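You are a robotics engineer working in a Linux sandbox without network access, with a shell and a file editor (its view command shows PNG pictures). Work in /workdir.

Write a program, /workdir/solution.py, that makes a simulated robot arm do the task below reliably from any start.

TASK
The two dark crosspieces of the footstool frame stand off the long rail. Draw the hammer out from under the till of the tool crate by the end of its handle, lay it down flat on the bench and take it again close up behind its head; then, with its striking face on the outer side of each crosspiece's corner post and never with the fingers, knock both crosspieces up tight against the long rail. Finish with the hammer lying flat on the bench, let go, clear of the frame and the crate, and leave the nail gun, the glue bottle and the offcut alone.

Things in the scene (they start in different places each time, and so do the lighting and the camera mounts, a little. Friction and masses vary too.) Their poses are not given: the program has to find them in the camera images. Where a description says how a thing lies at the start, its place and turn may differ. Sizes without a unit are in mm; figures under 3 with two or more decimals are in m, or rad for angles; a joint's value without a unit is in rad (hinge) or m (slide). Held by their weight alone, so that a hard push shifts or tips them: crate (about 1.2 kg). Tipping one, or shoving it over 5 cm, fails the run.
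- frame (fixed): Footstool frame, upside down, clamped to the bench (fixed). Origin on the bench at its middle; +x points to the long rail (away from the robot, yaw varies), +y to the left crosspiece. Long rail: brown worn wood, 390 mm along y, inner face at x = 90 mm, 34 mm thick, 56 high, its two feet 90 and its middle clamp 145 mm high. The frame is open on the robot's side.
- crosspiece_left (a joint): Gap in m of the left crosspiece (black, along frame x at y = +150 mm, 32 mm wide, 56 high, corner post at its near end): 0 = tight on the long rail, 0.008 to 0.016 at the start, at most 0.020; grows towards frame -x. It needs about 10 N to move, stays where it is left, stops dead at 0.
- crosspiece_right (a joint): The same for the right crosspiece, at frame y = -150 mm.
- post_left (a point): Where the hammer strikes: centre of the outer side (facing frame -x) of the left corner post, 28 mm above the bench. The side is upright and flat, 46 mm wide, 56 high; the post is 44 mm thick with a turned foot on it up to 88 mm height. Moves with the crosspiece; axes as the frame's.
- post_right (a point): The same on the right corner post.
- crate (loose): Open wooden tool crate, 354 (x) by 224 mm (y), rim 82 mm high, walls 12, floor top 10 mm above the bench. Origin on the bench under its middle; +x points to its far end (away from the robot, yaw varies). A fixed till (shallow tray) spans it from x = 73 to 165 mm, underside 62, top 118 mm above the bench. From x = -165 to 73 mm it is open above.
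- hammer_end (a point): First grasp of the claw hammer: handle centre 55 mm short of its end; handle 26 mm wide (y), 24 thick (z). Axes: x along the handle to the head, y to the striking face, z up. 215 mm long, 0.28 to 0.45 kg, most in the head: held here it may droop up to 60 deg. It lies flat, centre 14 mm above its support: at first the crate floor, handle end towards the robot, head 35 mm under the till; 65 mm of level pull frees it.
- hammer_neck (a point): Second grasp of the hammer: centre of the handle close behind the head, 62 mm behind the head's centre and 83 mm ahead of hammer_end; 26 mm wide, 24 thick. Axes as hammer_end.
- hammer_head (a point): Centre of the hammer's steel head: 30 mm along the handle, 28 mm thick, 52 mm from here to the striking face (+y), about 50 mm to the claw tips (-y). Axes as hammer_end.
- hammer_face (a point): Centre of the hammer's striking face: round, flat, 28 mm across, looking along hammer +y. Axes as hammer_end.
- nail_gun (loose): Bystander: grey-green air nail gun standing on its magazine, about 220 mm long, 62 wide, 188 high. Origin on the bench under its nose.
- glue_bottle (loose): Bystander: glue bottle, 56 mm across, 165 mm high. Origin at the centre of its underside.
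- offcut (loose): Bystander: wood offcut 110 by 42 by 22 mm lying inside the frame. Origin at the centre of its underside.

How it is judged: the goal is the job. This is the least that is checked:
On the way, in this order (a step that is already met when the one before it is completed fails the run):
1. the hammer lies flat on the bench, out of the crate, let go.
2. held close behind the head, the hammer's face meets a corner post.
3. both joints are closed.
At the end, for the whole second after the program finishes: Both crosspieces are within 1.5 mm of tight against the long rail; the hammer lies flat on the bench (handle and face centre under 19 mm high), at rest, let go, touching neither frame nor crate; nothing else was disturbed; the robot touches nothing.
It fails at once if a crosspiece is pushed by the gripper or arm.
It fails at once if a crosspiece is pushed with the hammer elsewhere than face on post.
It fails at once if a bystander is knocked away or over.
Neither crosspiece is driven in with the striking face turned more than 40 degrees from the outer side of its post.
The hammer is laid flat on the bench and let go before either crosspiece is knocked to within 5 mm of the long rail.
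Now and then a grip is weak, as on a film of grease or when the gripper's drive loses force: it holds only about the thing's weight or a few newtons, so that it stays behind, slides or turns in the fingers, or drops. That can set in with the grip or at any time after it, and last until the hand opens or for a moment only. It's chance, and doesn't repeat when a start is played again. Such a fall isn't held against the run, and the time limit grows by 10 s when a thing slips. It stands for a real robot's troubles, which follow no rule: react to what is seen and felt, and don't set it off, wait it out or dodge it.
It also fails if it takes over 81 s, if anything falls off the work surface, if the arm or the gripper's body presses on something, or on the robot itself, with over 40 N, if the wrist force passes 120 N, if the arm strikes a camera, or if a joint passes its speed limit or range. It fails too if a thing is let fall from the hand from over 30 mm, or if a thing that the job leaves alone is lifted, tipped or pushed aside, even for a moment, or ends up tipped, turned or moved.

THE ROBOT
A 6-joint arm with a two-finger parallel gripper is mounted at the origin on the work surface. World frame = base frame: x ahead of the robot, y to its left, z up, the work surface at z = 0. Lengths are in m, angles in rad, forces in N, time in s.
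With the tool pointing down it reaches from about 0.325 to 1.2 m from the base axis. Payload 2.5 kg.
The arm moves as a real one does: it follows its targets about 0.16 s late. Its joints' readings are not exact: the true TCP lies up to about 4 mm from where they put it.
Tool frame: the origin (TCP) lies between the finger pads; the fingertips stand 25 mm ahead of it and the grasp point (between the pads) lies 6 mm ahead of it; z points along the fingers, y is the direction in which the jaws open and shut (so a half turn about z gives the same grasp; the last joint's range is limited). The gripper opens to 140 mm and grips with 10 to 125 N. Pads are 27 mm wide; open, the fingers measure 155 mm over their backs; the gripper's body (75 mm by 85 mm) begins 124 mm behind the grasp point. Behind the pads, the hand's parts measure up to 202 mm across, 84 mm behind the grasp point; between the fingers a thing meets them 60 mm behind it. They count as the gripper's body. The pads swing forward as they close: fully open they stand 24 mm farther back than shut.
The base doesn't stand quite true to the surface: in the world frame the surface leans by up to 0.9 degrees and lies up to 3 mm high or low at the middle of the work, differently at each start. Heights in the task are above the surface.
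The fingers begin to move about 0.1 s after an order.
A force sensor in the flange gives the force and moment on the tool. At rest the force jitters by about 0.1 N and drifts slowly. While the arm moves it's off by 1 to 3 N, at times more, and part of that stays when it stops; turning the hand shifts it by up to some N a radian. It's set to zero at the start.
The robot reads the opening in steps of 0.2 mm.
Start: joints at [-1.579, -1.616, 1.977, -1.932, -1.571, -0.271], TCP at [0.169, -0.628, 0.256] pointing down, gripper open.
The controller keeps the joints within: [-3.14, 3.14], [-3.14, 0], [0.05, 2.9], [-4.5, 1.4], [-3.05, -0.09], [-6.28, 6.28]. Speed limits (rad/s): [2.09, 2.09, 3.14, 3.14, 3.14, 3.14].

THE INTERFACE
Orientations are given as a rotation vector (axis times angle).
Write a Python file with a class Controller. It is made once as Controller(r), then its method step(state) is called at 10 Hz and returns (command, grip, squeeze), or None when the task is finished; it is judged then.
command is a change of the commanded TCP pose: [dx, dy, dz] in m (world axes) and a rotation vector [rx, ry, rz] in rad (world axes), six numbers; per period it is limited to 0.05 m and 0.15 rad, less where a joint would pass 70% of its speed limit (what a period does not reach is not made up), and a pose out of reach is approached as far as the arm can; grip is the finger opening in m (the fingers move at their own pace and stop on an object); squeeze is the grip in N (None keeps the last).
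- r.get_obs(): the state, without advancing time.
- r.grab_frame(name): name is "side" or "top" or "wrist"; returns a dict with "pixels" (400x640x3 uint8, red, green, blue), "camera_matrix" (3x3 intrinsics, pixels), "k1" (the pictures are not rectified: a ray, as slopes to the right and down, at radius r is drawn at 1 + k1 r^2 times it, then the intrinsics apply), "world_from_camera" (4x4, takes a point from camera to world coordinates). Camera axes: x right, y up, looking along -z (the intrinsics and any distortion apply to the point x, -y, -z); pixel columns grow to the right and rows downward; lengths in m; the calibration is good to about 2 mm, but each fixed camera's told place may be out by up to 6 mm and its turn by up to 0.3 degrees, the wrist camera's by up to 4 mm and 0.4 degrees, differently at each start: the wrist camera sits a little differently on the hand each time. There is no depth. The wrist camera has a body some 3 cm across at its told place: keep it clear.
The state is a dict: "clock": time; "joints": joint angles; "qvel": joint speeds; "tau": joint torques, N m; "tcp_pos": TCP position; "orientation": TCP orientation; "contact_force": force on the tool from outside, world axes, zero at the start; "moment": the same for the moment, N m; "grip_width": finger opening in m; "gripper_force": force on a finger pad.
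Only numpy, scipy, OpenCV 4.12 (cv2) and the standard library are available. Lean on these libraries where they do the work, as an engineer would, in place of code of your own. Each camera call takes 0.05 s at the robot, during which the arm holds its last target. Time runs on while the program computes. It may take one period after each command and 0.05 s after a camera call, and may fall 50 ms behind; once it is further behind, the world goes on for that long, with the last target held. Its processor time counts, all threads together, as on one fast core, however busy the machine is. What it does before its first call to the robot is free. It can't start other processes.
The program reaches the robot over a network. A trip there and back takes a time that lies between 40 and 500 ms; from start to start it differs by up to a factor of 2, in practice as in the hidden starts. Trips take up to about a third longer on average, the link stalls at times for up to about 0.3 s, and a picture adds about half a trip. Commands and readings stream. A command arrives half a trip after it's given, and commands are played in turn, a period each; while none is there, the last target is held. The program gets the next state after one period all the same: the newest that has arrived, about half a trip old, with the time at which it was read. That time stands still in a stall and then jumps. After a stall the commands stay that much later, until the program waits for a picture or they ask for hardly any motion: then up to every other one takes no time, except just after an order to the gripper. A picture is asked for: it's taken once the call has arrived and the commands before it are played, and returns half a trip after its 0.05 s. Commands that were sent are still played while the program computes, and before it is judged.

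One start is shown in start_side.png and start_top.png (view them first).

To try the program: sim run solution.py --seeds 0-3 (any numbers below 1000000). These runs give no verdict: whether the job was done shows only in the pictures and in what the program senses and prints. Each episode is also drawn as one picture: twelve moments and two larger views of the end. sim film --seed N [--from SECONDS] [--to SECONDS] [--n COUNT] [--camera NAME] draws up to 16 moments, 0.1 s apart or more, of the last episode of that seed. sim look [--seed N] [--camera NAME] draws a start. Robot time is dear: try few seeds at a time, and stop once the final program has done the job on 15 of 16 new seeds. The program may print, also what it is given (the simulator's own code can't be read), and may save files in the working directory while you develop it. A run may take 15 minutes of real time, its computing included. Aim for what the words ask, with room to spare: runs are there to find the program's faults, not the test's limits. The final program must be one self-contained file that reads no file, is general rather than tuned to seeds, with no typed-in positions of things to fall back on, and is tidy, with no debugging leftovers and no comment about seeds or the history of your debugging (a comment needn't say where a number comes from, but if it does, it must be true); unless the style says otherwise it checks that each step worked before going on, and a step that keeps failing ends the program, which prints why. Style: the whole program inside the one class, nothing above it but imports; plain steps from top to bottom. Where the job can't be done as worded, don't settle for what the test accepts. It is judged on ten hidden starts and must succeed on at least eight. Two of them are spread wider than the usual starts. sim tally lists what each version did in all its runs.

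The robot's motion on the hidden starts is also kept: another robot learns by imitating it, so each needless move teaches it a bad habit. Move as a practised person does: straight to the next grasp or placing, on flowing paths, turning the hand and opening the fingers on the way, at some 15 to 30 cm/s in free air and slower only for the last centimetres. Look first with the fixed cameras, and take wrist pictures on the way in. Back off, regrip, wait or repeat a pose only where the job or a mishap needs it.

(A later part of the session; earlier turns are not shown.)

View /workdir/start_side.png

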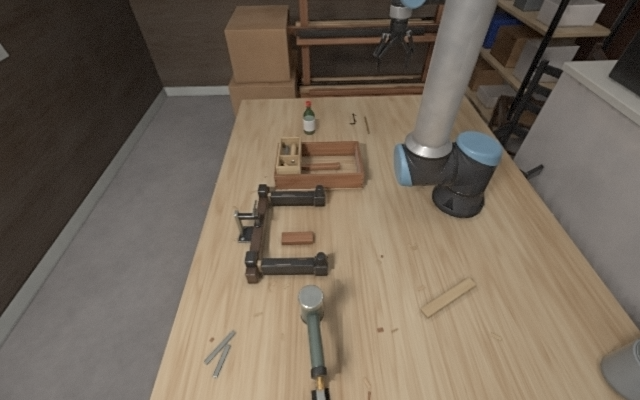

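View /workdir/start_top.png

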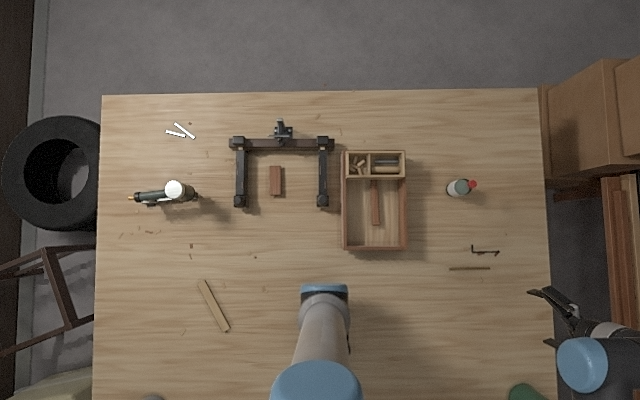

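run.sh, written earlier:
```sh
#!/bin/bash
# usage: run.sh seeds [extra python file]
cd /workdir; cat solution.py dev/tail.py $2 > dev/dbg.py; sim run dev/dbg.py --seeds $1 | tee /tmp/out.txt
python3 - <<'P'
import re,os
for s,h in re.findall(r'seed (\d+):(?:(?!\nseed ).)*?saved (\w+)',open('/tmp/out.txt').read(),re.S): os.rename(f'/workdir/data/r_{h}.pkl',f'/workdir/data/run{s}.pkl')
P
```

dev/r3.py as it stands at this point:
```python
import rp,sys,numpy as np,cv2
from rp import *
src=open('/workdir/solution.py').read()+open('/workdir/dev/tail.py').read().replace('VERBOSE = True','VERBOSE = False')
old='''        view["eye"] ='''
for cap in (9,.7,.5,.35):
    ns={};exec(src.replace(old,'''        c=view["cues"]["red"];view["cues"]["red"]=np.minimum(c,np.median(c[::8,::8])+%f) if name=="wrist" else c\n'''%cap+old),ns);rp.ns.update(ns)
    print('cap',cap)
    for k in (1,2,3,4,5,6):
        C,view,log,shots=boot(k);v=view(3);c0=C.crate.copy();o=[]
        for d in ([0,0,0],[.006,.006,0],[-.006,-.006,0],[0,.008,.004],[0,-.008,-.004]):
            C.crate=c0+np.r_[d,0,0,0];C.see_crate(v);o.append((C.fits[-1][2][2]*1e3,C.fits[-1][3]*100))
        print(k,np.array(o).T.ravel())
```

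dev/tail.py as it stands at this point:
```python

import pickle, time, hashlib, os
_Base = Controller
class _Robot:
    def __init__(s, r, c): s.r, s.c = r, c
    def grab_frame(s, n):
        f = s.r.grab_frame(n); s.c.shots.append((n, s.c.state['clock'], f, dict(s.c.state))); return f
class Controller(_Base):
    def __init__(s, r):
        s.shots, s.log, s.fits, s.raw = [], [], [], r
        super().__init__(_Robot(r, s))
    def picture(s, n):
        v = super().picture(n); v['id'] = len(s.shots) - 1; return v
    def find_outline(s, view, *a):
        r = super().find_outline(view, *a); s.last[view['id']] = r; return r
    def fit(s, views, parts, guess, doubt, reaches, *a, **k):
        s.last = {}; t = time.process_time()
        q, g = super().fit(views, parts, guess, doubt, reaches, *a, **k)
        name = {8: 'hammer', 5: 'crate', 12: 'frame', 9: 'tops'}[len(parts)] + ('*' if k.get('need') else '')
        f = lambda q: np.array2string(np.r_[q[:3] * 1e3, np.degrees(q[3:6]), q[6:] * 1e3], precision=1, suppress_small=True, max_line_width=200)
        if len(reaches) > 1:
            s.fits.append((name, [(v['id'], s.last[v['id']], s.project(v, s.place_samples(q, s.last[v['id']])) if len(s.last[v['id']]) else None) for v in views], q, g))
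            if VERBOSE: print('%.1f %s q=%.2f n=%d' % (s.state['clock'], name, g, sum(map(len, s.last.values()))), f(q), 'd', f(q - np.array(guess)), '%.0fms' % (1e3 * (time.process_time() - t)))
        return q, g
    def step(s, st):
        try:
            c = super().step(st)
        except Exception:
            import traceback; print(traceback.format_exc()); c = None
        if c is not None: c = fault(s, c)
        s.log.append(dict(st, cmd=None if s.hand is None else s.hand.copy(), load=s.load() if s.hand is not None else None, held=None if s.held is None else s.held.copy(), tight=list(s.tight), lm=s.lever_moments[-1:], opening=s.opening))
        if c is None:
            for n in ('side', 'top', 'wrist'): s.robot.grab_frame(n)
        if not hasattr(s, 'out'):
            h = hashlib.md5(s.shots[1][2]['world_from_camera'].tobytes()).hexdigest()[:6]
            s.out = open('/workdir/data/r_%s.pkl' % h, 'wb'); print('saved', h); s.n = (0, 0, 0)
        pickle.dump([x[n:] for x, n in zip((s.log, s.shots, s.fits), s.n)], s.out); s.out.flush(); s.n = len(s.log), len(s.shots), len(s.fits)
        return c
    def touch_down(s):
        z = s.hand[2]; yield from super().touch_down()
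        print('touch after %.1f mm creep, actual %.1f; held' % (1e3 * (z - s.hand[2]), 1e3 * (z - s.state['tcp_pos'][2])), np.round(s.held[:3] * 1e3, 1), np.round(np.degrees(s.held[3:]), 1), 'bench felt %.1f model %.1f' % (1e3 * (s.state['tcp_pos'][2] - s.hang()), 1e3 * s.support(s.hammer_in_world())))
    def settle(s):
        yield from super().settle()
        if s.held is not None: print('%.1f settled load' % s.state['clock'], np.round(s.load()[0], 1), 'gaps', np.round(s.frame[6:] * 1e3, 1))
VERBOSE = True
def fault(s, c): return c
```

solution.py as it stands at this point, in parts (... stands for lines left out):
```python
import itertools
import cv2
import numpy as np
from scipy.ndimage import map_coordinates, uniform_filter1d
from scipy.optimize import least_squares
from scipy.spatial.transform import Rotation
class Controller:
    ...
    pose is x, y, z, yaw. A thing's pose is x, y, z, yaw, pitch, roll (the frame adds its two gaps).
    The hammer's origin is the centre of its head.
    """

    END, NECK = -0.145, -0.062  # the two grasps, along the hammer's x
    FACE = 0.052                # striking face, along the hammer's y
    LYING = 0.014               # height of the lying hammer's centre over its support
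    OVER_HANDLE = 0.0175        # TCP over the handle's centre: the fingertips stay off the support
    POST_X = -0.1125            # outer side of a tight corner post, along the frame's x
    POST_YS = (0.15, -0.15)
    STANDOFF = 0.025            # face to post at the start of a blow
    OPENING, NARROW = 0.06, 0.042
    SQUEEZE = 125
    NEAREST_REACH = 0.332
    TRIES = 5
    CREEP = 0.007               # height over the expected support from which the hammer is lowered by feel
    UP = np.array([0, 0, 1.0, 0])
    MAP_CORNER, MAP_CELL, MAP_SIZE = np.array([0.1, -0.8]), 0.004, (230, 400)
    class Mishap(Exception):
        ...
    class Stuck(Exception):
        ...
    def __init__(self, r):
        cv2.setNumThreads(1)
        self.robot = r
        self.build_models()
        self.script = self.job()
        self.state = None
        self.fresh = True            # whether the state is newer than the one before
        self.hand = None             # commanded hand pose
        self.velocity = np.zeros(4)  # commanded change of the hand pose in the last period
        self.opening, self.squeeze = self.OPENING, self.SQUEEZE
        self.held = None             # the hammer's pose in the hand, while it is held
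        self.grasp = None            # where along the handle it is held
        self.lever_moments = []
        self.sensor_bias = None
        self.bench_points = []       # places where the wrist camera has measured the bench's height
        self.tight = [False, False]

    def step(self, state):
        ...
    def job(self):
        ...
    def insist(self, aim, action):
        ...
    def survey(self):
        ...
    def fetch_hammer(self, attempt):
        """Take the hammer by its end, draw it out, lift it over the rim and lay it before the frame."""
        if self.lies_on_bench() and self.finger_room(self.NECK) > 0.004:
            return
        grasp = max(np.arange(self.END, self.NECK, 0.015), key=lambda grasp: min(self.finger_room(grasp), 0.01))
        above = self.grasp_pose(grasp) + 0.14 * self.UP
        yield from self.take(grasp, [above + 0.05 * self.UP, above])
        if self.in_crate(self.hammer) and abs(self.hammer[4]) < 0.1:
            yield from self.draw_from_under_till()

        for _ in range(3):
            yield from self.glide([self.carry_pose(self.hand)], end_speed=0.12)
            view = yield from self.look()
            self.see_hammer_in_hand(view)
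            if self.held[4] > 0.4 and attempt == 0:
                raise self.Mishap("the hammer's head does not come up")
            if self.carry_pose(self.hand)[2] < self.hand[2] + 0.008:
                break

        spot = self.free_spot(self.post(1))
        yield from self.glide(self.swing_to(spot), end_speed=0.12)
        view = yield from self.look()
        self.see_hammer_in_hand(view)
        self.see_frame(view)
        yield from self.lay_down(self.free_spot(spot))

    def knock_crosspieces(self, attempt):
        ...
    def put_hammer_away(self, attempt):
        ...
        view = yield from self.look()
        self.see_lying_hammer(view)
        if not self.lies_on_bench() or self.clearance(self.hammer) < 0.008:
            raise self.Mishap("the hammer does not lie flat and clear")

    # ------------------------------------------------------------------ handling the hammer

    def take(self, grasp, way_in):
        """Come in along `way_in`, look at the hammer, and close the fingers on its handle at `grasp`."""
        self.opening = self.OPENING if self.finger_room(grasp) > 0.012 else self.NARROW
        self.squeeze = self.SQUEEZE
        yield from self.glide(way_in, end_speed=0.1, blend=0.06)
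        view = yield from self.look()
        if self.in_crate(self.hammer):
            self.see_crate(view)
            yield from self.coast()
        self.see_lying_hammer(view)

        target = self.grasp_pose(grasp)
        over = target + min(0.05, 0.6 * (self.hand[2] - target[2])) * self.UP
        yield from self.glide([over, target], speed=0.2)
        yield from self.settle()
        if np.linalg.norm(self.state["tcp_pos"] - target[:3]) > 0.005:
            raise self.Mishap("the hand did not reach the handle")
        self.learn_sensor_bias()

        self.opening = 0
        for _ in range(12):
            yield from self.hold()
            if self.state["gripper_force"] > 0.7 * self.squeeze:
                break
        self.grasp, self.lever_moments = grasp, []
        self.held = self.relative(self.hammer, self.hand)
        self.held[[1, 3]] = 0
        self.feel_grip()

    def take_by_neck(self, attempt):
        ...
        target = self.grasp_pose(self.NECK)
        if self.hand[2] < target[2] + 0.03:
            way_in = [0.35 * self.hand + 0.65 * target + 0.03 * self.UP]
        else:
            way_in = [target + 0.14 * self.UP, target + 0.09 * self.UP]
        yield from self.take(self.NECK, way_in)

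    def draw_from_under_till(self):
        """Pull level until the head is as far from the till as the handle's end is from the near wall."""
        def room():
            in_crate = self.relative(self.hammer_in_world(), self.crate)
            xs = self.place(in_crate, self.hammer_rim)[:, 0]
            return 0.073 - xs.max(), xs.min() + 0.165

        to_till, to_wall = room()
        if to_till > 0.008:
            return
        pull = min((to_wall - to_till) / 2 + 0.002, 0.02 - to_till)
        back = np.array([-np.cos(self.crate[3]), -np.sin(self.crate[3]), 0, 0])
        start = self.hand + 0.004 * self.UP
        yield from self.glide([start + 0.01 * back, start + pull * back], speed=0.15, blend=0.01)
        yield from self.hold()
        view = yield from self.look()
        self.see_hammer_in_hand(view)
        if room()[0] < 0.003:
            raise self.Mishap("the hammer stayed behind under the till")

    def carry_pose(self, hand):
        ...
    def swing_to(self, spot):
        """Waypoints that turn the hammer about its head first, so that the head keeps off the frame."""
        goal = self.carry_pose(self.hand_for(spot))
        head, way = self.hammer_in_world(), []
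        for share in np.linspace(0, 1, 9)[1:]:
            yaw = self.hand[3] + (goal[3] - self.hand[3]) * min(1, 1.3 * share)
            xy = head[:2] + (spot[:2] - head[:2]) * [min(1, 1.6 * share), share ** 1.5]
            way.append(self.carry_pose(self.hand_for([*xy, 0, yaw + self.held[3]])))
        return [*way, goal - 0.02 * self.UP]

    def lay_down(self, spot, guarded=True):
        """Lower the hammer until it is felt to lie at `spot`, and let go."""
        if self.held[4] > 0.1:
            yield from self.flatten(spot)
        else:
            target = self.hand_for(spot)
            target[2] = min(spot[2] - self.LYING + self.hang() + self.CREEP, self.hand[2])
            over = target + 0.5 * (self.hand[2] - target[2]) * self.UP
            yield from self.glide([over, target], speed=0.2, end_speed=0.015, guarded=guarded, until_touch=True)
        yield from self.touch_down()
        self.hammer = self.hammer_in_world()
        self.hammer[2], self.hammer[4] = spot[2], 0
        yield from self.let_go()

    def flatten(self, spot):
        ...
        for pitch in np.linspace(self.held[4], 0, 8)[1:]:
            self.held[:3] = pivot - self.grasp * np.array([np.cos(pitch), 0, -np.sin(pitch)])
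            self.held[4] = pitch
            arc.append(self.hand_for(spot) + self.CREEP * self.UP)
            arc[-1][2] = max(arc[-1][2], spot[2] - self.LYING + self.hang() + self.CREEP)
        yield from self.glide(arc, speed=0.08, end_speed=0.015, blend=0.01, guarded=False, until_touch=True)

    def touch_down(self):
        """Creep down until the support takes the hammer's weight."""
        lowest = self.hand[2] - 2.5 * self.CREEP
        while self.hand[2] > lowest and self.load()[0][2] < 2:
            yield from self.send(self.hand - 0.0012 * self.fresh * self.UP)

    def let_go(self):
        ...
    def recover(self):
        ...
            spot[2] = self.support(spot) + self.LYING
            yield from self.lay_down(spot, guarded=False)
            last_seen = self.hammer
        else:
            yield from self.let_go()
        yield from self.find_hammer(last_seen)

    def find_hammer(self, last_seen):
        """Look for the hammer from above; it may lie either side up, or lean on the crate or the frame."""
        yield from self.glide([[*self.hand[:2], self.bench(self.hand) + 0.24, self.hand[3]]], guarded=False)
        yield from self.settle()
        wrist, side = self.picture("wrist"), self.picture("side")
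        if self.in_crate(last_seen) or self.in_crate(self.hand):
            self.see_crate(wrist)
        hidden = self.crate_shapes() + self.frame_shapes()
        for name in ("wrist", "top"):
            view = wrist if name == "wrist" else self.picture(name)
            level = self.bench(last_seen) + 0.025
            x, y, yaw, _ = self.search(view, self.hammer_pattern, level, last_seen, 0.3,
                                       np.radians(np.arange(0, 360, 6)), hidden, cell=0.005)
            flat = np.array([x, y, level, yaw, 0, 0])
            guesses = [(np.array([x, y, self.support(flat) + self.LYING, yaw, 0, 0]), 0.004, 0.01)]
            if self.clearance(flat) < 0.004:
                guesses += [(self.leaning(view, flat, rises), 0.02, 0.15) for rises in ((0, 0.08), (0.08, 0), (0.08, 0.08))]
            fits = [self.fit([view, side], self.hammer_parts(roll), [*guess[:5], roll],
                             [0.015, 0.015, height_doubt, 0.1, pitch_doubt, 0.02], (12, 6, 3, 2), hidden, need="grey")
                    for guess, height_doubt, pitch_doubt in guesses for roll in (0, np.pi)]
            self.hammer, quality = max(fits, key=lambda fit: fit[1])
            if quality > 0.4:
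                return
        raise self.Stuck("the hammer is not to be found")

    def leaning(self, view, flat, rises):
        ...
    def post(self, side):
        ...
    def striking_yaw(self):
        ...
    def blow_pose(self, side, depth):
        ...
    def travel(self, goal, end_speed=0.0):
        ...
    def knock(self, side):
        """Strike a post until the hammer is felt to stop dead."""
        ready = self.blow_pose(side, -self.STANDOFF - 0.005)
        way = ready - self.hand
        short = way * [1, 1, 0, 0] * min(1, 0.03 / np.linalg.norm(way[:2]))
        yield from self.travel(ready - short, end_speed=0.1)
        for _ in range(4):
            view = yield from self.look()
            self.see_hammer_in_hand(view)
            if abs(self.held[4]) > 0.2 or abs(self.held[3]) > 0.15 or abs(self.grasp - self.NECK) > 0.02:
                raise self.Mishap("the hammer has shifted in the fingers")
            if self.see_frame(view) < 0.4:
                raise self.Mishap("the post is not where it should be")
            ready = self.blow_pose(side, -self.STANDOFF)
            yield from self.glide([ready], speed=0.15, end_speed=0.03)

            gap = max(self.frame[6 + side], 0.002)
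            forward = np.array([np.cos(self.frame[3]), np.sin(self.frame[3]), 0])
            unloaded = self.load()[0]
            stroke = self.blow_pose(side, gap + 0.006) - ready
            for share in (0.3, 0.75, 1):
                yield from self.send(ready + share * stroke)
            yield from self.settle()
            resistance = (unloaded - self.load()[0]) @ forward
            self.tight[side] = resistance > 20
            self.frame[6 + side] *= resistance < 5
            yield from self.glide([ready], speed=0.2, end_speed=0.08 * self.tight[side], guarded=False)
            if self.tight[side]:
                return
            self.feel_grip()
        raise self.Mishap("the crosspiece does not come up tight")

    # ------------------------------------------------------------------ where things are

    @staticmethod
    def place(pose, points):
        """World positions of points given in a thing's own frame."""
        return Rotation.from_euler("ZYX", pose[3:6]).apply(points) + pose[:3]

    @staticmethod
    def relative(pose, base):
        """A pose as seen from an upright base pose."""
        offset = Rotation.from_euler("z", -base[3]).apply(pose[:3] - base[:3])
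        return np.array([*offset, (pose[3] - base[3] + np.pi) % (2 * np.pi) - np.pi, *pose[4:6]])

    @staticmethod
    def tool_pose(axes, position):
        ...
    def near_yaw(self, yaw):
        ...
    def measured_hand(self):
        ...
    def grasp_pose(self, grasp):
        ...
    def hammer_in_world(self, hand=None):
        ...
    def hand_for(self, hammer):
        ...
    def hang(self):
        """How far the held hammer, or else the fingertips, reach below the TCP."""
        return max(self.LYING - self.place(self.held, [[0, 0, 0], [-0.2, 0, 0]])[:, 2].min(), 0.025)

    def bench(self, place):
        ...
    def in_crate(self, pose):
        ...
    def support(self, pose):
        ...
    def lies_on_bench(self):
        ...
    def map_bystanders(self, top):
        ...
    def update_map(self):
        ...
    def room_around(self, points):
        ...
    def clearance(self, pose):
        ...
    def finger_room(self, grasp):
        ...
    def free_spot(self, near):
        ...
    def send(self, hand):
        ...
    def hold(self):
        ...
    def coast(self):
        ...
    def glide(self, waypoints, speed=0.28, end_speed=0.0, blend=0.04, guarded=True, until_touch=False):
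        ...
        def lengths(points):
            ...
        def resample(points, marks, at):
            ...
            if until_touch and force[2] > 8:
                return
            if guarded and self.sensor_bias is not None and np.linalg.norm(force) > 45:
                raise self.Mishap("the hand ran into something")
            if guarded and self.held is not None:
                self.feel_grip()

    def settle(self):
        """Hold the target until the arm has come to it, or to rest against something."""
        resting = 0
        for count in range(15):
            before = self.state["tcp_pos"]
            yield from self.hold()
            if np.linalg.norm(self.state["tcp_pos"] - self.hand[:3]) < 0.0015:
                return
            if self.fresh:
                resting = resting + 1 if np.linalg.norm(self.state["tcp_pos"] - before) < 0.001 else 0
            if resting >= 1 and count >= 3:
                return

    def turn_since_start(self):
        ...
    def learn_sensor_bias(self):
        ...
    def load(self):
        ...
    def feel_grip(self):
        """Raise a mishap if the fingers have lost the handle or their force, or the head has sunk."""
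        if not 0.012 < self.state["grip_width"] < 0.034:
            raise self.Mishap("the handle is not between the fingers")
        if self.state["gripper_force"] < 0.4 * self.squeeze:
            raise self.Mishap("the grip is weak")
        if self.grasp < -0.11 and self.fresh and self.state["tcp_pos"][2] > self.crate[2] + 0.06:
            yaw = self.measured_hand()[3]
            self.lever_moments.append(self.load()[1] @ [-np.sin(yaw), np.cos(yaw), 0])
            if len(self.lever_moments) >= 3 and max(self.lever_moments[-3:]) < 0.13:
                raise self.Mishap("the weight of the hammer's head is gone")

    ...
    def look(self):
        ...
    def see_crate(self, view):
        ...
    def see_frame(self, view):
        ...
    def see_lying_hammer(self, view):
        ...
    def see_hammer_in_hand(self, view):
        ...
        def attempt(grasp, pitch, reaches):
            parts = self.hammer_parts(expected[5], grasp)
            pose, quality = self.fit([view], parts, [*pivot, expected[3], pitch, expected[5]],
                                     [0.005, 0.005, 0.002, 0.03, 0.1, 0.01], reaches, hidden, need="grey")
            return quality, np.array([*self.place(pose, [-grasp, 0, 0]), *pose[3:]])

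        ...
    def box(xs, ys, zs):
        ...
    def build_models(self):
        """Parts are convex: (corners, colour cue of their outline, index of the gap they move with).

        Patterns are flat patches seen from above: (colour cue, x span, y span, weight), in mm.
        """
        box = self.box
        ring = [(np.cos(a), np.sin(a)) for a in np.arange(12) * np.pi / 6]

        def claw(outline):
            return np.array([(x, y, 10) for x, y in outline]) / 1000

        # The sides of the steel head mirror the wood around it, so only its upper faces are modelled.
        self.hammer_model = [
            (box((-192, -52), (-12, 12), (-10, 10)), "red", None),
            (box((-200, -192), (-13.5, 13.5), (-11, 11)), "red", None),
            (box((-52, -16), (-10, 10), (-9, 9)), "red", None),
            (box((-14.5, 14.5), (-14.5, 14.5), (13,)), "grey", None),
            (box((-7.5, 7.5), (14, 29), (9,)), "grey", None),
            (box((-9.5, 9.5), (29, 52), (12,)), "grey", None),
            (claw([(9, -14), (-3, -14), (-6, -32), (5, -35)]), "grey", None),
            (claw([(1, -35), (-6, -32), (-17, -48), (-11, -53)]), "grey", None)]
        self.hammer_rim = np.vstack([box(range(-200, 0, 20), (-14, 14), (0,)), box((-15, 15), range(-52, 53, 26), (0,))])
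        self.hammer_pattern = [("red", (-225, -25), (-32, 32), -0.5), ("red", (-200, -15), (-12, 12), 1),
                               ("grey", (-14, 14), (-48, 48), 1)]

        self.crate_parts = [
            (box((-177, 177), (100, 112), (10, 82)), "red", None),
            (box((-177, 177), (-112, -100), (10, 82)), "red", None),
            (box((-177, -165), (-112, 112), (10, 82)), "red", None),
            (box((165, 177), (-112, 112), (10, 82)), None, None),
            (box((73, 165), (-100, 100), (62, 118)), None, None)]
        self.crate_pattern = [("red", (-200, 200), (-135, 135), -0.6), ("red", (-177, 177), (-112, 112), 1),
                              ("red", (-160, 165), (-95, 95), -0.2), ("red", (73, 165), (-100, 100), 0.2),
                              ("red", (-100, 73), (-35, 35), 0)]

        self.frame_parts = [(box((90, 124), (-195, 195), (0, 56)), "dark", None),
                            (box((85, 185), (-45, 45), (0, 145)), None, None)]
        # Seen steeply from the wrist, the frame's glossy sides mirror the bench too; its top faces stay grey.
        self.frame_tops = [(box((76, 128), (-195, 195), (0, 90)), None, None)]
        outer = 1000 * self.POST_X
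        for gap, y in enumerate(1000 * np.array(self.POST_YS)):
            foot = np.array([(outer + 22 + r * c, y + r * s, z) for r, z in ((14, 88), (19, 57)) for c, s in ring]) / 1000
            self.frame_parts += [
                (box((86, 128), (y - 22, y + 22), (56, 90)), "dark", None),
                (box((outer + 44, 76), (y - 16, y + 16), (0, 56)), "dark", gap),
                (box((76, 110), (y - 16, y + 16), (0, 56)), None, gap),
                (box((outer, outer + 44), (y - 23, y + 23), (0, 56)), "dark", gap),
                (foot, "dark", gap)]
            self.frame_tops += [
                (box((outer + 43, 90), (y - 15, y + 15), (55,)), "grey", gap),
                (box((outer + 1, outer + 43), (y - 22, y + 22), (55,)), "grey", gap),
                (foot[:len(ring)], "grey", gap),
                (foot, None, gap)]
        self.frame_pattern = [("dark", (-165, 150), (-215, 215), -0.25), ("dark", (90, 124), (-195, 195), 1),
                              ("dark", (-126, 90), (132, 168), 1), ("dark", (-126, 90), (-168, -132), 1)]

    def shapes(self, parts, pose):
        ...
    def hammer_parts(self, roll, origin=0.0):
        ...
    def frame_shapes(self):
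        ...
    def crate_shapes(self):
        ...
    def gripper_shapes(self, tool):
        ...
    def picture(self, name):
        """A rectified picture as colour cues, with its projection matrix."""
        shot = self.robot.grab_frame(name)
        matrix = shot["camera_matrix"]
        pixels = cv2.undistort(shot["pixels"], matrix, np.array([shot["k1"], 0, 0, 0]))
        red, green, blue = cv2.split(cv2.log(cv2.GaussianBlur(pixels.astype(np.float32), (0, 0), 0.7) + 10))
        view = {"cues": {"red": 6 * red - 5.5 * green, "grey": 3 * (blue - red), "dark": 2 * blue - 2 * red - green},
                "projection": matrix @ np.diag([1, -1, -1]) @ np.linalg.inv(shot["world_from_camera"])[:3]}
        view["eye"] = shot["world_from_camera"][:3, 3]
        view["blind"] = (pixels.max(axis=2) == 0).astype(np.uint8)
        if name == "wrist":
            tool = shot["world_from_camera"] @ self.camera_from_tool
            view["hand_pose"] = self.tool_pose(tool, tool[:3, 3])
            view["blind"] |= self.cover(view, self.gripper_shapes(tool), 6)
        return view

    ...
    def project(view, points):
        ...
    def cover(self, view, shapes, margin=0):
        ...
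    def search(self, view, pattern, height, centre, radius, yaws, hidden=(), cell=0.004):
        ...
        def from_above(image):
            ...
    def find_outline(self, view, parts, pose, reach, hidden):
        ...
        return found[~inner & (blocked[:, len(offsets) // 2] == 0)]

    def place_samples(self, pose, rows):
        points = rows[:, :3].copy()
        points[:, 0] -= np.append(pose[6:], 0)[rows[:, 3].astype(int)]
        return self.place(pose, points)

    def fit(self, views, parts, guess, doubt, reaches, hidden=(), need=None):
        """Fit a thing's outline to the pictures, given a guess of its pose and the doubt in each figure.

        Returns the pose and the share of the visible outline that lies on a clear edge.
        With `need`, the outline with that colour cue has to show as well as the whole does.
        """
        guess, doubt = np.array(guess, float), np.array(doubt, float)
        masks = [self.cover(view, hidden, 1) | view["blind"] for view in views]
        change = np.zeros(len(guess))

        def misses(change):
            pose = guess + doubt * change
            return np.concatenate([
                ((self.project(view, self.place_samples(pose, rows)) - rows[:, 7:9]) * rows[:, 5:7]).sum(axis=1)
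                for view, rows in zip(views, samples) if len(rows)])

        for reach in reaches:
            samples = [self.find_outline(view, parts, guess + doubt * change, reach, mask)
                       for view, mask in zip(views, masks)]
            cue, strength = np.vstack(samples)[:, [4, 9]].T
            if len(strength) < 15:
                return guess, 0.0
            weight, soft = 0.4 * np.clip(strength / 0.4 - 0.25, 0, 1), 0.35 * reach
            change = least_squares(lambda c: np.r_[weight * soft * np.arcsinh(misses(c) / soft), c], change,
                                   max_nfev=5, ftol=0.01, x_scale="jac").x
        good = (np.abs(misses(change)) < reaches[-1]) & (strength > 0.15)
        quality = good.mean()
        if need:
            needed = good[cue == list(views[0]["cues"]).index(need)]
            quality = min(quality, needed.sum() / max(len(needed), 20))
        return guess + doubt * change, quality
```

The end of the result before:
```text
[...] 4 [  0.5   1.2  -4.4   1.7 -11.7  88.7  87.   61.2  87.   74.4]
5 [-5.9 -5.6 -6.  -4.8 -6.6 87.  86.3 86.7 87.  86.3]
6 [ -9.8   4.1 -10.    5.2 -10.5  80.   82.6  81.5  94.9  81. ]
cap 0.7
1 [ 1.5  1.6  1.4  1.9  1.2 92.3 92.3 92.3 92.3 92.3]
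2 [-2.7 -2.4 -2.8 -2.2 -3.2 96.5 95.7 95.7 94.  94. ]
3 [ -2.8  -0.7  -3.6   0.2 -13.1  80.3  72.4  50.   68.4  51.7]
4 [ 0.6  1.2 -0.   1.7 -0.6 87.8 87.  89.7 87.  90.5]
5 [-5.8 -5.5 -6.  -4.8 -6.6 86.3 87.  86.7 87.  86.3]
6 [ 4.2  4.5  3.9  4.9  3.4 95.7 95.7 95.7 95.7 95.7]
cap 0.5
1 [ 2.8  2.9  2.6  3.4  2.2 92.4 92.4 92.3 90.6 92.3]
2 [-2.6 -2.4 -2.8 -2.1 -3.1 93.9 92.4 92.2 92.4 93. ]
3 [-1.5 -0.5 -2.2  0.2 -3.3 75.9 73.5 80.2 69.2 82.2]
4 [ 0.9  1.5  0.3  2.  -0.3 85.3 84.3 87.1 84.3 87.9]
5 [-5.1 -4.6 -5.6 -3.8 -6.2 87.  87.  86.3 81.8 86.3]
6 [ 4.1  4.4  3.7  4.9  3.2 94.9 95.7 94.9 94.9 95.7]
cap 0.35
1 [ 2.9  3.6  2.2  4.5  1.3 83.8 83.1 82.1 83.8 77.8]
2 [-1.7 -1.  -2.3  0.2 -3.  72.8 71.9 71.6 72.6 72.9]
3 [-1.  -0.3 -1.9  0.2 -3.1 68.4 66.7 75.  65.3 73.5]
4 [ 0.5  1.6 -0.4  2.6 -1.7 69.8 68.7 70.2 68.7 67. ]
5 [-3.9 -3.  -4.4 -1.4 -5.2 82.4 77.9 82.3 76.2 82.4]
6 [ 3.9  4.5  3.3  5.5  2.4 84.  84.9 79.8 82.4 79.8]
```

```bash
cd /workdir; python3 - <<'E'
s=open('solution.py').read()
def rep(a,b):
    global s
    assert a in s,a
    s=s.replace(a,b)
def between(a,b,new):
    global s
    i=s.index(a);j=s.index(b,i);s=s[:i]+new+s[j:]
between("        view = {\"cues\"","    @staticmethod\n    def project",'''        cues = {"red": 6 * red - 5.5 * green, "grey": 3 * (blue - red), "dark": 2 * blue - 2 * red - green}
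        view = {"cues": cues, "eye": shot["world_from_camera"][:3, 3],
                "projection": matrix @ np.diag([1, -1, -1]) @ np.linalg.inv(shot["world_from_camera"])[:3],
                "blind": cv2.inRange(pixels, (0, 0, 0), (0, 0, 0)) // 255}
        cues["wall"] = cues["red"]
        if name == "wrist":
            tool = shot["world_from_camera"] @ self.camera_from_tool
            view["hand_pose"] = self.tool_pose(tool, tool[:3, 3])
            view["blind"] |= self.cover(view, self.gripper_shapes(tool), 6)
            # Capped, so that the step from a lit rim to a shaded wall does not pass for the crate's outline.
            cues["wall"] = np.minimum(cues["red"], np.median(cues["red"][::8, ::8][view["blind"][::8, ::8] == 0]) + 0.5)
        return view

''')
rep('(10, 82)), "red", None)','(10, 82)), "wall", None)')
rep('''        above = self.grasp_pose(grasp) + 0.14 * self.UP
        yield from self.take(grasp, [above + 0.05 * self.UP, above])
''','''        yield from self.take(grasp)
''')
between("    def take(self","    def draw_from_under_till",'''    def take(self, grasp):
        """Come in over the hammer, look at it on the way, and close the fingers on its handle at `grasp`."""
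        self.opening = self.OPENING if self.finger_room(grasp) > 0.012 else self.NARROW
        self.squeeze = self.SQUEEZE
        target = self.grasp_pose(grasp)
        astride = self.hand[2] < target[2] + 0.03
        if astride:
            way_in = [0.35 * self.hand + 0.65 * target + 0.03 * self.UP]
        else:
            way_in = [target + 0.19 * self.UP, target + 0.14 * self.UP]
        yield from self.glide(way_in, end_speed=0.08, blend=0.06)
        view = yield from self.look()
        if self.in_crate(self.hammer) and not astride:
            self.see_crate(view)
            yield from self.coast()
        self.see_lying_hammer(view)

        target = self.grasp_pose(grasp)
        over = target + min(0.05, 0.6 * (self.hand[2] - target[2])) * self.UP
        yield from self.glide([over, target], speed=0.2)
        yield from self.settle(0.005)
        if np.linalg.norm(self.state["tcp_pos"] - target[:3]) > 0.005:
            raise self.Mishap("the hand did not reach the handle")
        self.learn_sensor_bias()

        self.opening, closed = 0, 0
        for _ in range(15):
            yield from self.hold()
            closed += self.fresh and self.state["grip_width"] < 0.03
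            if self.state["gripper_force"] > 0.9 * self.squeeze or closed == 3:
                break
        self.grasp, self.grip_width, self.lever_moments = grasp, self.state["grip_width"], []
        self.held = self.relative(self.hammer, self.hand)
        self.held[[1, 3]] = 0
        self.feel_grip()

    def take_by_neck(self, attempt):
        yield from self.fetch_hammer(attempt)  # moves only a hammer that a mishap has left in an awkward place
        yield from self.take(self.NECK)

''')
rep("        self.lever_moments = []\n        self.sensor_bias","        self.grip_width = None       # the opening at which the fingers closed on it\n        self.lever_moments = []\n        self.sensor_bias")
rep('''            yaw = self.hand[3] + (goal[3] - self.hand[3]) * min(1, 1.3 * share)
            xy = head[:2] + (spot[:2] - head[:2]) * [min(1, 1.6 * share), share ** 1.5]
''','''            early = np.sin(share * np.pi / 2)
            yaw = self.hand[3] + (goal[3] - self.hand[3]) * early
            xy = head[:2] + (spot[:2] - head[:2]) * [early, share ** 1.5]
''')
rep("        yield from self.touch_down()\n","        yield from self.touch_down(spot[2] - self.LYING)\n")
between("    def touch_down","    def find_hammer",'''    def touch_down(self, support):
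        """Creep down until the support takes the hammer's weight, or the fingertips are about to meet it."""
        while self.hand[2] > support + self.FINGERTIPS - 0.001 and self.load()[0][2] < 1.5:
            yield from self.send(self.hand - 0.0011 * self.fresh * self.UP)

    def let_go(self):
        self.held, self.opening = None, self.OPENING
        pressing = self.load()[0][2] > 1.5
        yield from self.send(self.hand + 0.004 * pressing * self.UP)
        for _ in range(15):
            yield from self.hold()
            if self.state["grip_width"] > 0.036:
                return
        raise self.Stuck("the fingers do not open")

    def recover(self):
        """Stop and set down what is still held; if it is not known where the hammer then lies, find it."""
        yield from self.send(self.hand - self.velocity)
        yield from self.settle()
        yield from self.send(self.measured_hand())
        known = self.held is not None and self.state["grip_width"] > 0.012
        if known:
            view = yield from self.look()
            try:
                self.see_hammer_in_hand(view)
            except self.Mishap:
                known = False
        if self.held is not None:
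            self.hammer = self.hammer_in_world()
            self.hammer[2], self.hammer[4] = self.support(self.hammer) + self.LYING, 0
            height = self.hand[2] - self.OVER_HANDLE - self.hammer[2]
            rests = height < 0.006 or height < 0.022 and self.load()[0][2] > -2
            if self.state["grip_width"] > 0.012 and not rests:
                yield from self.lay_down(self.hammer, guarded=False)
        yield from self.let_go()
        if not known or self.hand[2] > self.hammer[2] + 0.045:
            yield from self.find_hammer(self.hammer)

''')
rep("    OVER_HANDLE = ","    FINGERTIPS = 0.025          # how far they stand below the TCP\n    OVER_HANDLE = ")
rep("[:, 2].min(), 0.025)","[:, 2].min(), self.FINGERTIPS)")
rep('''            self.hammer, quality = max(fits, key=lambda fit: fit[1])
''','''            self.hammer, quality = max(fits, key=lambda fit: fit[1] + 0.05 * np.cos(fit[0][5] - last_seen[5]))
''')
rep('''(12, 6, 3, 2), hidden, need="grey")''','''(12, 6, 3), hidden, head_points=0)''')
rep('''reaches, hidden, need="grey")''','''reaches, hidden, head_points=20)''')
rep("hidden=(), need=None):","hidden=(), head_points=None):")
rep("        With `need`, the outline with that colour cue has to show as well as the whole does.\n","        With `head_points`, the share is no more than that for the hammer's head, of at least so many samples.\n")
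between("        if need:","        return guess + doubt * change, quality",'''        head = good[cue == list(views[0]["cues"]).index("grey")]
        if head_points is not None and max(len(head), head_points) > 10:
            quality = min(quality, head.sum() / max(len(head), head_points))
''')
rep('''        way = ready - self.hand
        short = way * [1, 1, 0, 0] * min(1, 0.03 / np.linalg.norm(way[:2]))
        yield from self.travel(ready - short, end_speed=0.1)
''','''        way = (ready - self.hand) * [1, 1, 0, 0]
        short = 0.03 * way / max(np.linalg.norm(way), 0.06)
        yield from self.travel(ready - short, end_speed=3 * np.linalg.norm(short))
''')
rep("gap + 0.006","gap + 0.007")
rep('''            resistance = (unloaded - self.load()[0]) @ forward
''','''            push = self.load()[0] - unloaded
            resistance = -push @ forward - 0.5 * max(push[2] - 10, 0)  # less any drag on the bench
''')
rep('''    def settle(self):
''','''    def settle(self, within=0.0015):
''')
rep("self.hand[:3]) < 0.0015:","self.hand[:3]) < within:")
rep('''        if self.grasp < -0.11 and''','''        if abs(self.state["grip_width"] - self.grip_width) > 0.0014:
            raise self.Mishap("the handle has slid in the fingers")
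        if self.grasp < -0.11 and''')
open('solution.py','w').write(s)
t=open('dev/tail.py').read()
t=t.replace("k.get('need')","k.get('head_points')").replace("def touch_down(s):","def touch_down(s, a):").replace("super().touch_down()","super().touch_down(a)").replace("def settle(s):","def settle(s, *a):").replace("super().settle()","super().settle(*a)")
open('dev/tail.py','w').write(t)
E
dev/run.sh 6-9 | grep -v "hammer\*\|^    0.0"
```

```text
seed 6: ran (28.16 s, 0.23 s of it while the program computed)
  peaks (forces smoothed over 0.04 s; joint_speed as a share of its limit): {'wrist_N': 59.7, 'joint_speed': 0.43}
  printed:
    saved 15a1c6
    3.4 crate q=0.96 n=118 [ 562.6 -331.     3.9   -1.2    0.     0. ] d [-5.2  0.1  4.3 -0.9  0.   0. ] 32ms
    3.5 hammer q=1.00 n=75 [ 673.1 -346.3   27.9    2.5   -0.    -0. ] d [ 2.5 -2.6 -0.  -0.2 -0.  -0. ] 28ms
    5.3 s, trying to fetch the hammer: the handle has slid in the fingers
    5.7 settled load [-0.2  0.2 -0.5] gaps [14. 12.]
    7.9 crate q=0.98 n=125 [ 562.5 -331.4    4.    -1.4    0.     0. ] d [-0.1 -0.4  0.2 -0.1  0.  -0. ] 24ms
    7.9 hammer q=0.93 n=88 [ 657.7 -347.2   27.3    2.8   -0.     0. ] d [ 4.2  4.2 -0.6  2.8 -0.   0. ] 44ms
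    7.9 hammer q=0.93 n=88 [ 657.7 -347.2   27.3    2.8   -0.   180. ] d [ 4.2  4.2 -0.6  2.8 -0.   0. ] 44ms
    7.9 hammer q=0.80 n=82 [ 651.7 -347.4   16.2    3.2   21.3    0.1] d [ -1.8   4.  -12.6   2.2  -3.4   0.1] 44ms
    7.9 hammer q=0.80 n=82 [ 651.7 -347.4   16.2    3.2   21.3  180.1] d [ -1.8   4.  -12.6   2.2  -3.4   0.1] 48ms
    7.9 hammer q=0.00 n=106 [ 642.  -349.   104.3    2.4  -25.1    0.1] d [ 1.2  5.3 -4.5  3.4 -2.   0.1] 48ms
    7.9 hammer q=0.00 n=103 [ 642.  -349.   104.3    2.4  -25.1  180.1] d [ 1.2  5.3 -4.5  3.4 -2.   0.1] 48ms
    7.9 hammer q=0.00 n=99 [ 640.8 -349.3  102.6    2.8   -2.     0.1] d [-0.   5.1 -6.2  2.8 -2.   0.1] 36ms
    7.9 hammer q=0.00 n=101 [ 640.8 -349.3  102.6    2.8   -2.   180.1] d [-0.   5.1 -6.2  2.8 -2.   0.1] 40ms
    9.3 crate q=0.95 n=119 [ 562.6 -331.     4.4   -1.5    0.1    0. ] d [ 0.1  0.5  0.3 -0.1  0.   0. ] 19ms
    9.4 hammer q=0.96 n=81 [ 659.  -346.4   27.6    3.1   -0.     0. ] d [ 1.1  0.3 -0.   0.3 -0.   0. ] 24ms
    15.4 tops q=0.76 n=93 [621.2  36.1   2.9   0.    0.   -0.   14.   12. ] d [-1.4  0.3 -0.1 -0.1 -0.   0.   0.   0. ] 32ms
    touch after 6.6 mm creep, actual 3.9; held [143.7  -0.5 -17.5] [-0.4 -0.   0.1] bench felt 6.2 model 3.2
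    17.9 hammer q=0.89 n=196 [ 414.  -115.5   21.   -89.8   -0.     0.1] d [ 1.1  3.2  3.9  0.2 -0.  -0. ] 32ms
    19.6 tops q=0.86 n=83 [618.2  37.9   5.5  -0.    0.   -0.   14.   12. ] d [-3.   1.8 -0.2 -0.  -0.   0.   0.   0. ] 40ms
    20.4 settled load [-35.2  -1.6   3.6] gaps [14. 12.]
    22.5 tops q=0.63 n=83 [620.8  35.3   6.3  -0.    0.   -0.   13.9   0. ] d [ 2.6 -2.7 -0.1 -0.   0.  -0.  -0.   0. ] 40ms
    23.5 settled load [-34.9   2.3   4.9] gaps [13.9  0. ]
    touch after 7.7 mm creep, actual 4.5; held [ 61.2  -0.5 -17.5] [ 0.  -0.   0.2] bench felt 8.9 model 6.4
    26.3 hammer q=0.90 n=144 [420.1 184.7  24.  -90.5   0.    0.2] d [-1.4 -0.7  3.6 -0.5  0.   0. ] 32ms
    Done: both crosspieces are tight and the hammer lies on the bench.
seed 7: ran (24.56 s, 0.07 s of it while the program computed)
  peaks (forces smoothed over 0.04 s; joint_speed as a share of its limit): {'wrist_N': 46.87, 'joint_speed': 0.44}
  printed:
    saved 438f83
    3.2 crate q=0.81 n=112 [ 488.9 -229.7    0.3    0.8    0.     0. ] d [-3.8  2.1  1.2 -0.4  0.   0. ] 28ms
    3.3 hammer q=0.61 n=74 [ 598.2 -228.7   24.3   -1.5   -0.    -0. ] d [ 5.4 -1.3 -0.   0.3 -0.  -0. ] 28ms
    9.2 tops q=0.80 n=94 [681.8 228.1   0.1   7.   -0.   -0.    8.3  11.9] d [-1.5 -1.3 -0.1 -0.1 -0.   0.   0.   0. ] 28ms
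    touch after 3.3 mm creep, actual 0.6; held [144.2   1.2 -17.5] [-0.5 -0.   0.3] bench felt 6.6 model 0.2
    11.3 hammer q=0.94 n=198 [495.5  54.5  15.5 -83.2   0.    0.3] d [ 0.4 -0.4  1.3 -0.1  0.  -0. ] 28ms
    13.1 tops q=0.87 n=85 [680.1 229.6   0.9   6.9  -0.   -0.    8.3  11.9] d [-1.7  1.5 -0.2 -0.1 -0.   0.   0.   0. ] 44ms
    13.9 settled load [-36.1  -4.7   3.4] gaps [ 8.3 11.9]
    14.5 s, trying to knock the crosspieces tight: the handle has slid in the fingers
    14.9 settled load [ 0.8 -0.2 -3.5] gaps [8.3 0. ]
    touch after 2.2 mm creep, actual -1.0; held [ 60.4   1.2 -17.5] [0.3 0.  0.3] bench felt 9.1 model 1.1
    16.7 hammer q=0.96 n=163 [498.5  57.8  17.2 -83.3   0.    0.3] d [-6.9 -0.5  2.1 -3.3  0.   0. ] 44ms
    19.4 tops q=0.81 n=80 [683.1 230.7   2.9   6.8  -0.   -0.    8.3   0. ] d [ 3.   1.1  0.  -0.1  0.  -0.  -0.   0. ] 36ms
    20.4 settled load [-46.2  -1.8   4.7] gaps [8.3 0. ]
    touch after 4.4 mm creep, actual 2.1; held [ 61.3   1.5 -17.5] [0.1 0.  0.4] bench felt 8.1 model 3.1
    22.8 hammer q=1.00 n=143 [469.3 355.6  19.4 -83.8   0.    0.4] d [-3.6 -0.5  2.3 -0.6  0.  -0. ] 38ms
    Done: both crosspieces are tight and the hammer lies on the bench.
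seed 8: ran (27.89 s, 0.24 s of it while the program computed)
  peaks (forces smoothed over 0.04 s; joint_speed as a share of its limit): {'wrist_N': 29.42, 'joint_speed': 0.37}
  printed:
    saved d558fd
    3.2 crate q=1.00 n=116 [ 524.  -380.3    1.4  -15.2    0.    -0. ] d [-1.6  6.7 -0.   0.   0.  -0. ] 24ms
    3.3 hammer q=0.72 n=76 [ 627.5 -408.    25.5  -17.7    0.    -0. ] d [ 3.4  0.7  0.   0.6  0.  -0. ] 32ms
    5.0 s, trying to fetch the hammer: the grip is weak
    5.4 settled load [-0.8 -0.5 -0.7] gaps [ 8.6 11. ]
    7.5 crate q=0.91 n=132 [ 523.7 -380.6    1.7  -15.3    0.    -0. ] d [-0.3 -0.4  0.2 -0.   0.  -0. ] 27ms
    7.5 hammer q=1.00 n=77 [ 624.4 -405.7   26.2  342.9    0.    -0.2] d [ 1.4  1.5  0.7  0.9  0.  -0.2] 44ms
    7.5 hammer q=1.00 n=77 [ 624.4 -405.7   26.2  342.9    0.   179.8] d [ 1.4  1.5  0.7  0.9  0.  -0.2] 48ms
    7.5 hammer q=0.92 n=77 [ 629.  -407.3   22.4  -16.8   24.2   -0. ] d [ 5.9 -0.2 -4.1  0.1 -0.4 -0. ] 44ms
    7.5 hammer q=0.92 n=77 [ 629.  -407.3   22.4  -16.8   24.2  180. ] d [ 5.9 -0.2 -4.1  0.1 -0.4 -0. ] 47ms
    7.5 hammer q=0.91 n=82 [ 611.4 -404.3  105.   -18.   -23.5    0. ] d [ 2.5  1.9 -1.5  1.  -0.3  0. ] 46ms
    7.5 hammer q=0.91 n=82 [ 611.4 -404.3  105.   -18.   -23.5  180. ] d [ 2.5  1.9 -1.5  1.  -0.3  0. ] 47ms
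    7.5 hammer q=0.72 n=87 [ 609.9 -403.9   95.9  -17.7   -2.5    0.2] d [  1.    2.2 -10.7   0.3  -2.5   0.2] 36ms
    7.5 hammer q=0.72 n=87 [ 609.9 -403.9   95.9  -17.7   -2.5  180.2] d [  1.    2.2 -10.7   0.3  -2.5   0.2] 40ms
    8.7 crate q=1.00 n=113 [ 523.8 -380.3    1.5  -15.3    0.    -0. ] d [ 0.1  0.3 -0.2 -0.1  0.  -0. ] 23ms
    8.8 hammer q=0.77 n=75 [ 622.6 -403.5   26.   343.6    0.    -0.2] d [ 6.1 -2.2  0.   0.7 -0.  -0. ] 32ms
    14.7 tops q=0.67 n=96 [599.8  91.9   1.    1.7  -0.   -0.    8.6  11. ] d [-0.8  5.8 -0.  -0.1 -0.  -0.   0.   0. ] 34ms
    touch after 8.8 mm creep, actual 5.9; held [145.7  -0.  -17.6] [-1.   0.  -0.3] bench felt 2.1 model 1.0
    17.2 hammer q=0.88 n=198 [400.5 -71.3  16.6 -88.    0.   -0.3] d [-6.6 -0.8  1.6 -2.8  0.  -0. ] 52ms
    19.1 tops q=0.68 n=85 [596.5  91.7   1.9   1.7  -0.   -0.    8.6  11. ] d [-3.2 -0.2 -0.3 -0.1 -0.   0.   0.   0. ] 63ms
    19.9 settled load [-24.   -1.1   0.8] gaps [ 8.6 11. ]
    21.8 tops q=0.79 n=82 [597.6  91.    2.5   1.7  -0.   -0.    8.6   0. ] d [ 1.1 -0.7  0.  -0.   0.   0.  -0.   0. ] 60ms
    22.8 settled load [-28.1   1.1   2. ] gaps [8.6 0. ]
    touch after 12.1 mm creep, actual 9.9; held [ 60.5   2.2 -21.6] [-0.1  3.9 -0.1] bench felt -0.4 model 2.5
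    26.0 hammer q=0.99 n=143 [394.4 234.1  17.8 -89.1   0.   -0.1] d [-0.8 -1.1  1.3 -0.8  0.  -0. ] 52ms
    Done: both crosspieces are tight and the hammer lies on the bench.
seed 9: ran (21.85 s, 0.07 s of it while the program computed)
  peaks (forces smoothed over 0.04 s; joint_speed as a share of its limit): {'wrist_N': 46.69, 'joint_speed': 0.42}
  printed:
    saved aadb12
    3.3 crate q=0.88 n=112 [ 554.8 -251.2    0.4    7.    -0.     0. ] d [-2.5 -7.3  2.5 -0.2  0.   0. ] 29ms
    3.4 hammer q=0.77 n=75 [ 660.6 -241.7   24.4    1.5   -0.    -0. ] d [ 2.7 -0.1 -0.   0.2 -0.  -0. ] 28ms
    9.3 tops q=0.48 n=91 [635.  203.2   0.2   7.9  -0.    0.   12.2  14. ] d [-2.6 -6.5 -0.  -0.  -0.   0.   0.   0. ] 36ms
    touch after 8.8 mm creep, actual 6.5; held [143.1  -0.4 -17.5] [-0.1 -0.  -0.1] bench felt 0.7 model 0.3
    11.8 hammer q=0.95 n=195 [449.5  31.2  14.5 -81.8  -0.   -0.1] d [-6.6 -0.9  0.2 -2.7 -0.   0. ] 32ms
    13.5 tops q=0.46 n=83 [633.  204.2   0.4   7.8  -0.    0.   12.2  14. ] d [-2.   1.  -0.1 -0.  -0.   0.   0.   0. ] 32ms
    14.4 settled load [-44.3  -7.4   2.1] gaps [12.2 14. ]
    16.3 tops q=0.53 n=85 [631.1 202.7   0.3   7.8  -0.    0.   12.2   0. ] d [-1.9 -1.5 -0.1  0.  -0.  -0.   0.   0. ] 40ms
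    17.3 settled load [-23.7  -2.1  -0.2] gaps [12.2  0. ]
    touch after 8.8 mm creep, actual 6.6; held [ 60.3  -0.3 -17.5] [ 0.4 -0.   0. ] bench felt 0.9 model 0.4
    20.1 hammer q=0.96 n=136 [411.8 322.7  14.7 -82.3   0.    0. ] d [-7.  -1.   0.2 -3.1  0.   0. ] 32ms
    Done: both crosspieces are tight and the hammer lies on the bench.
seed 6 drawn, picture: /workdir/pics/film_32_6.png
seed 7 drawn, picture: /workdir/pics/film_32_7.png
seed 8 drawn, picture: /workdir/pics/film_32_8.png
seed 9 drawn, picture: /workdir/pics/film_32_9.png
4 run
```

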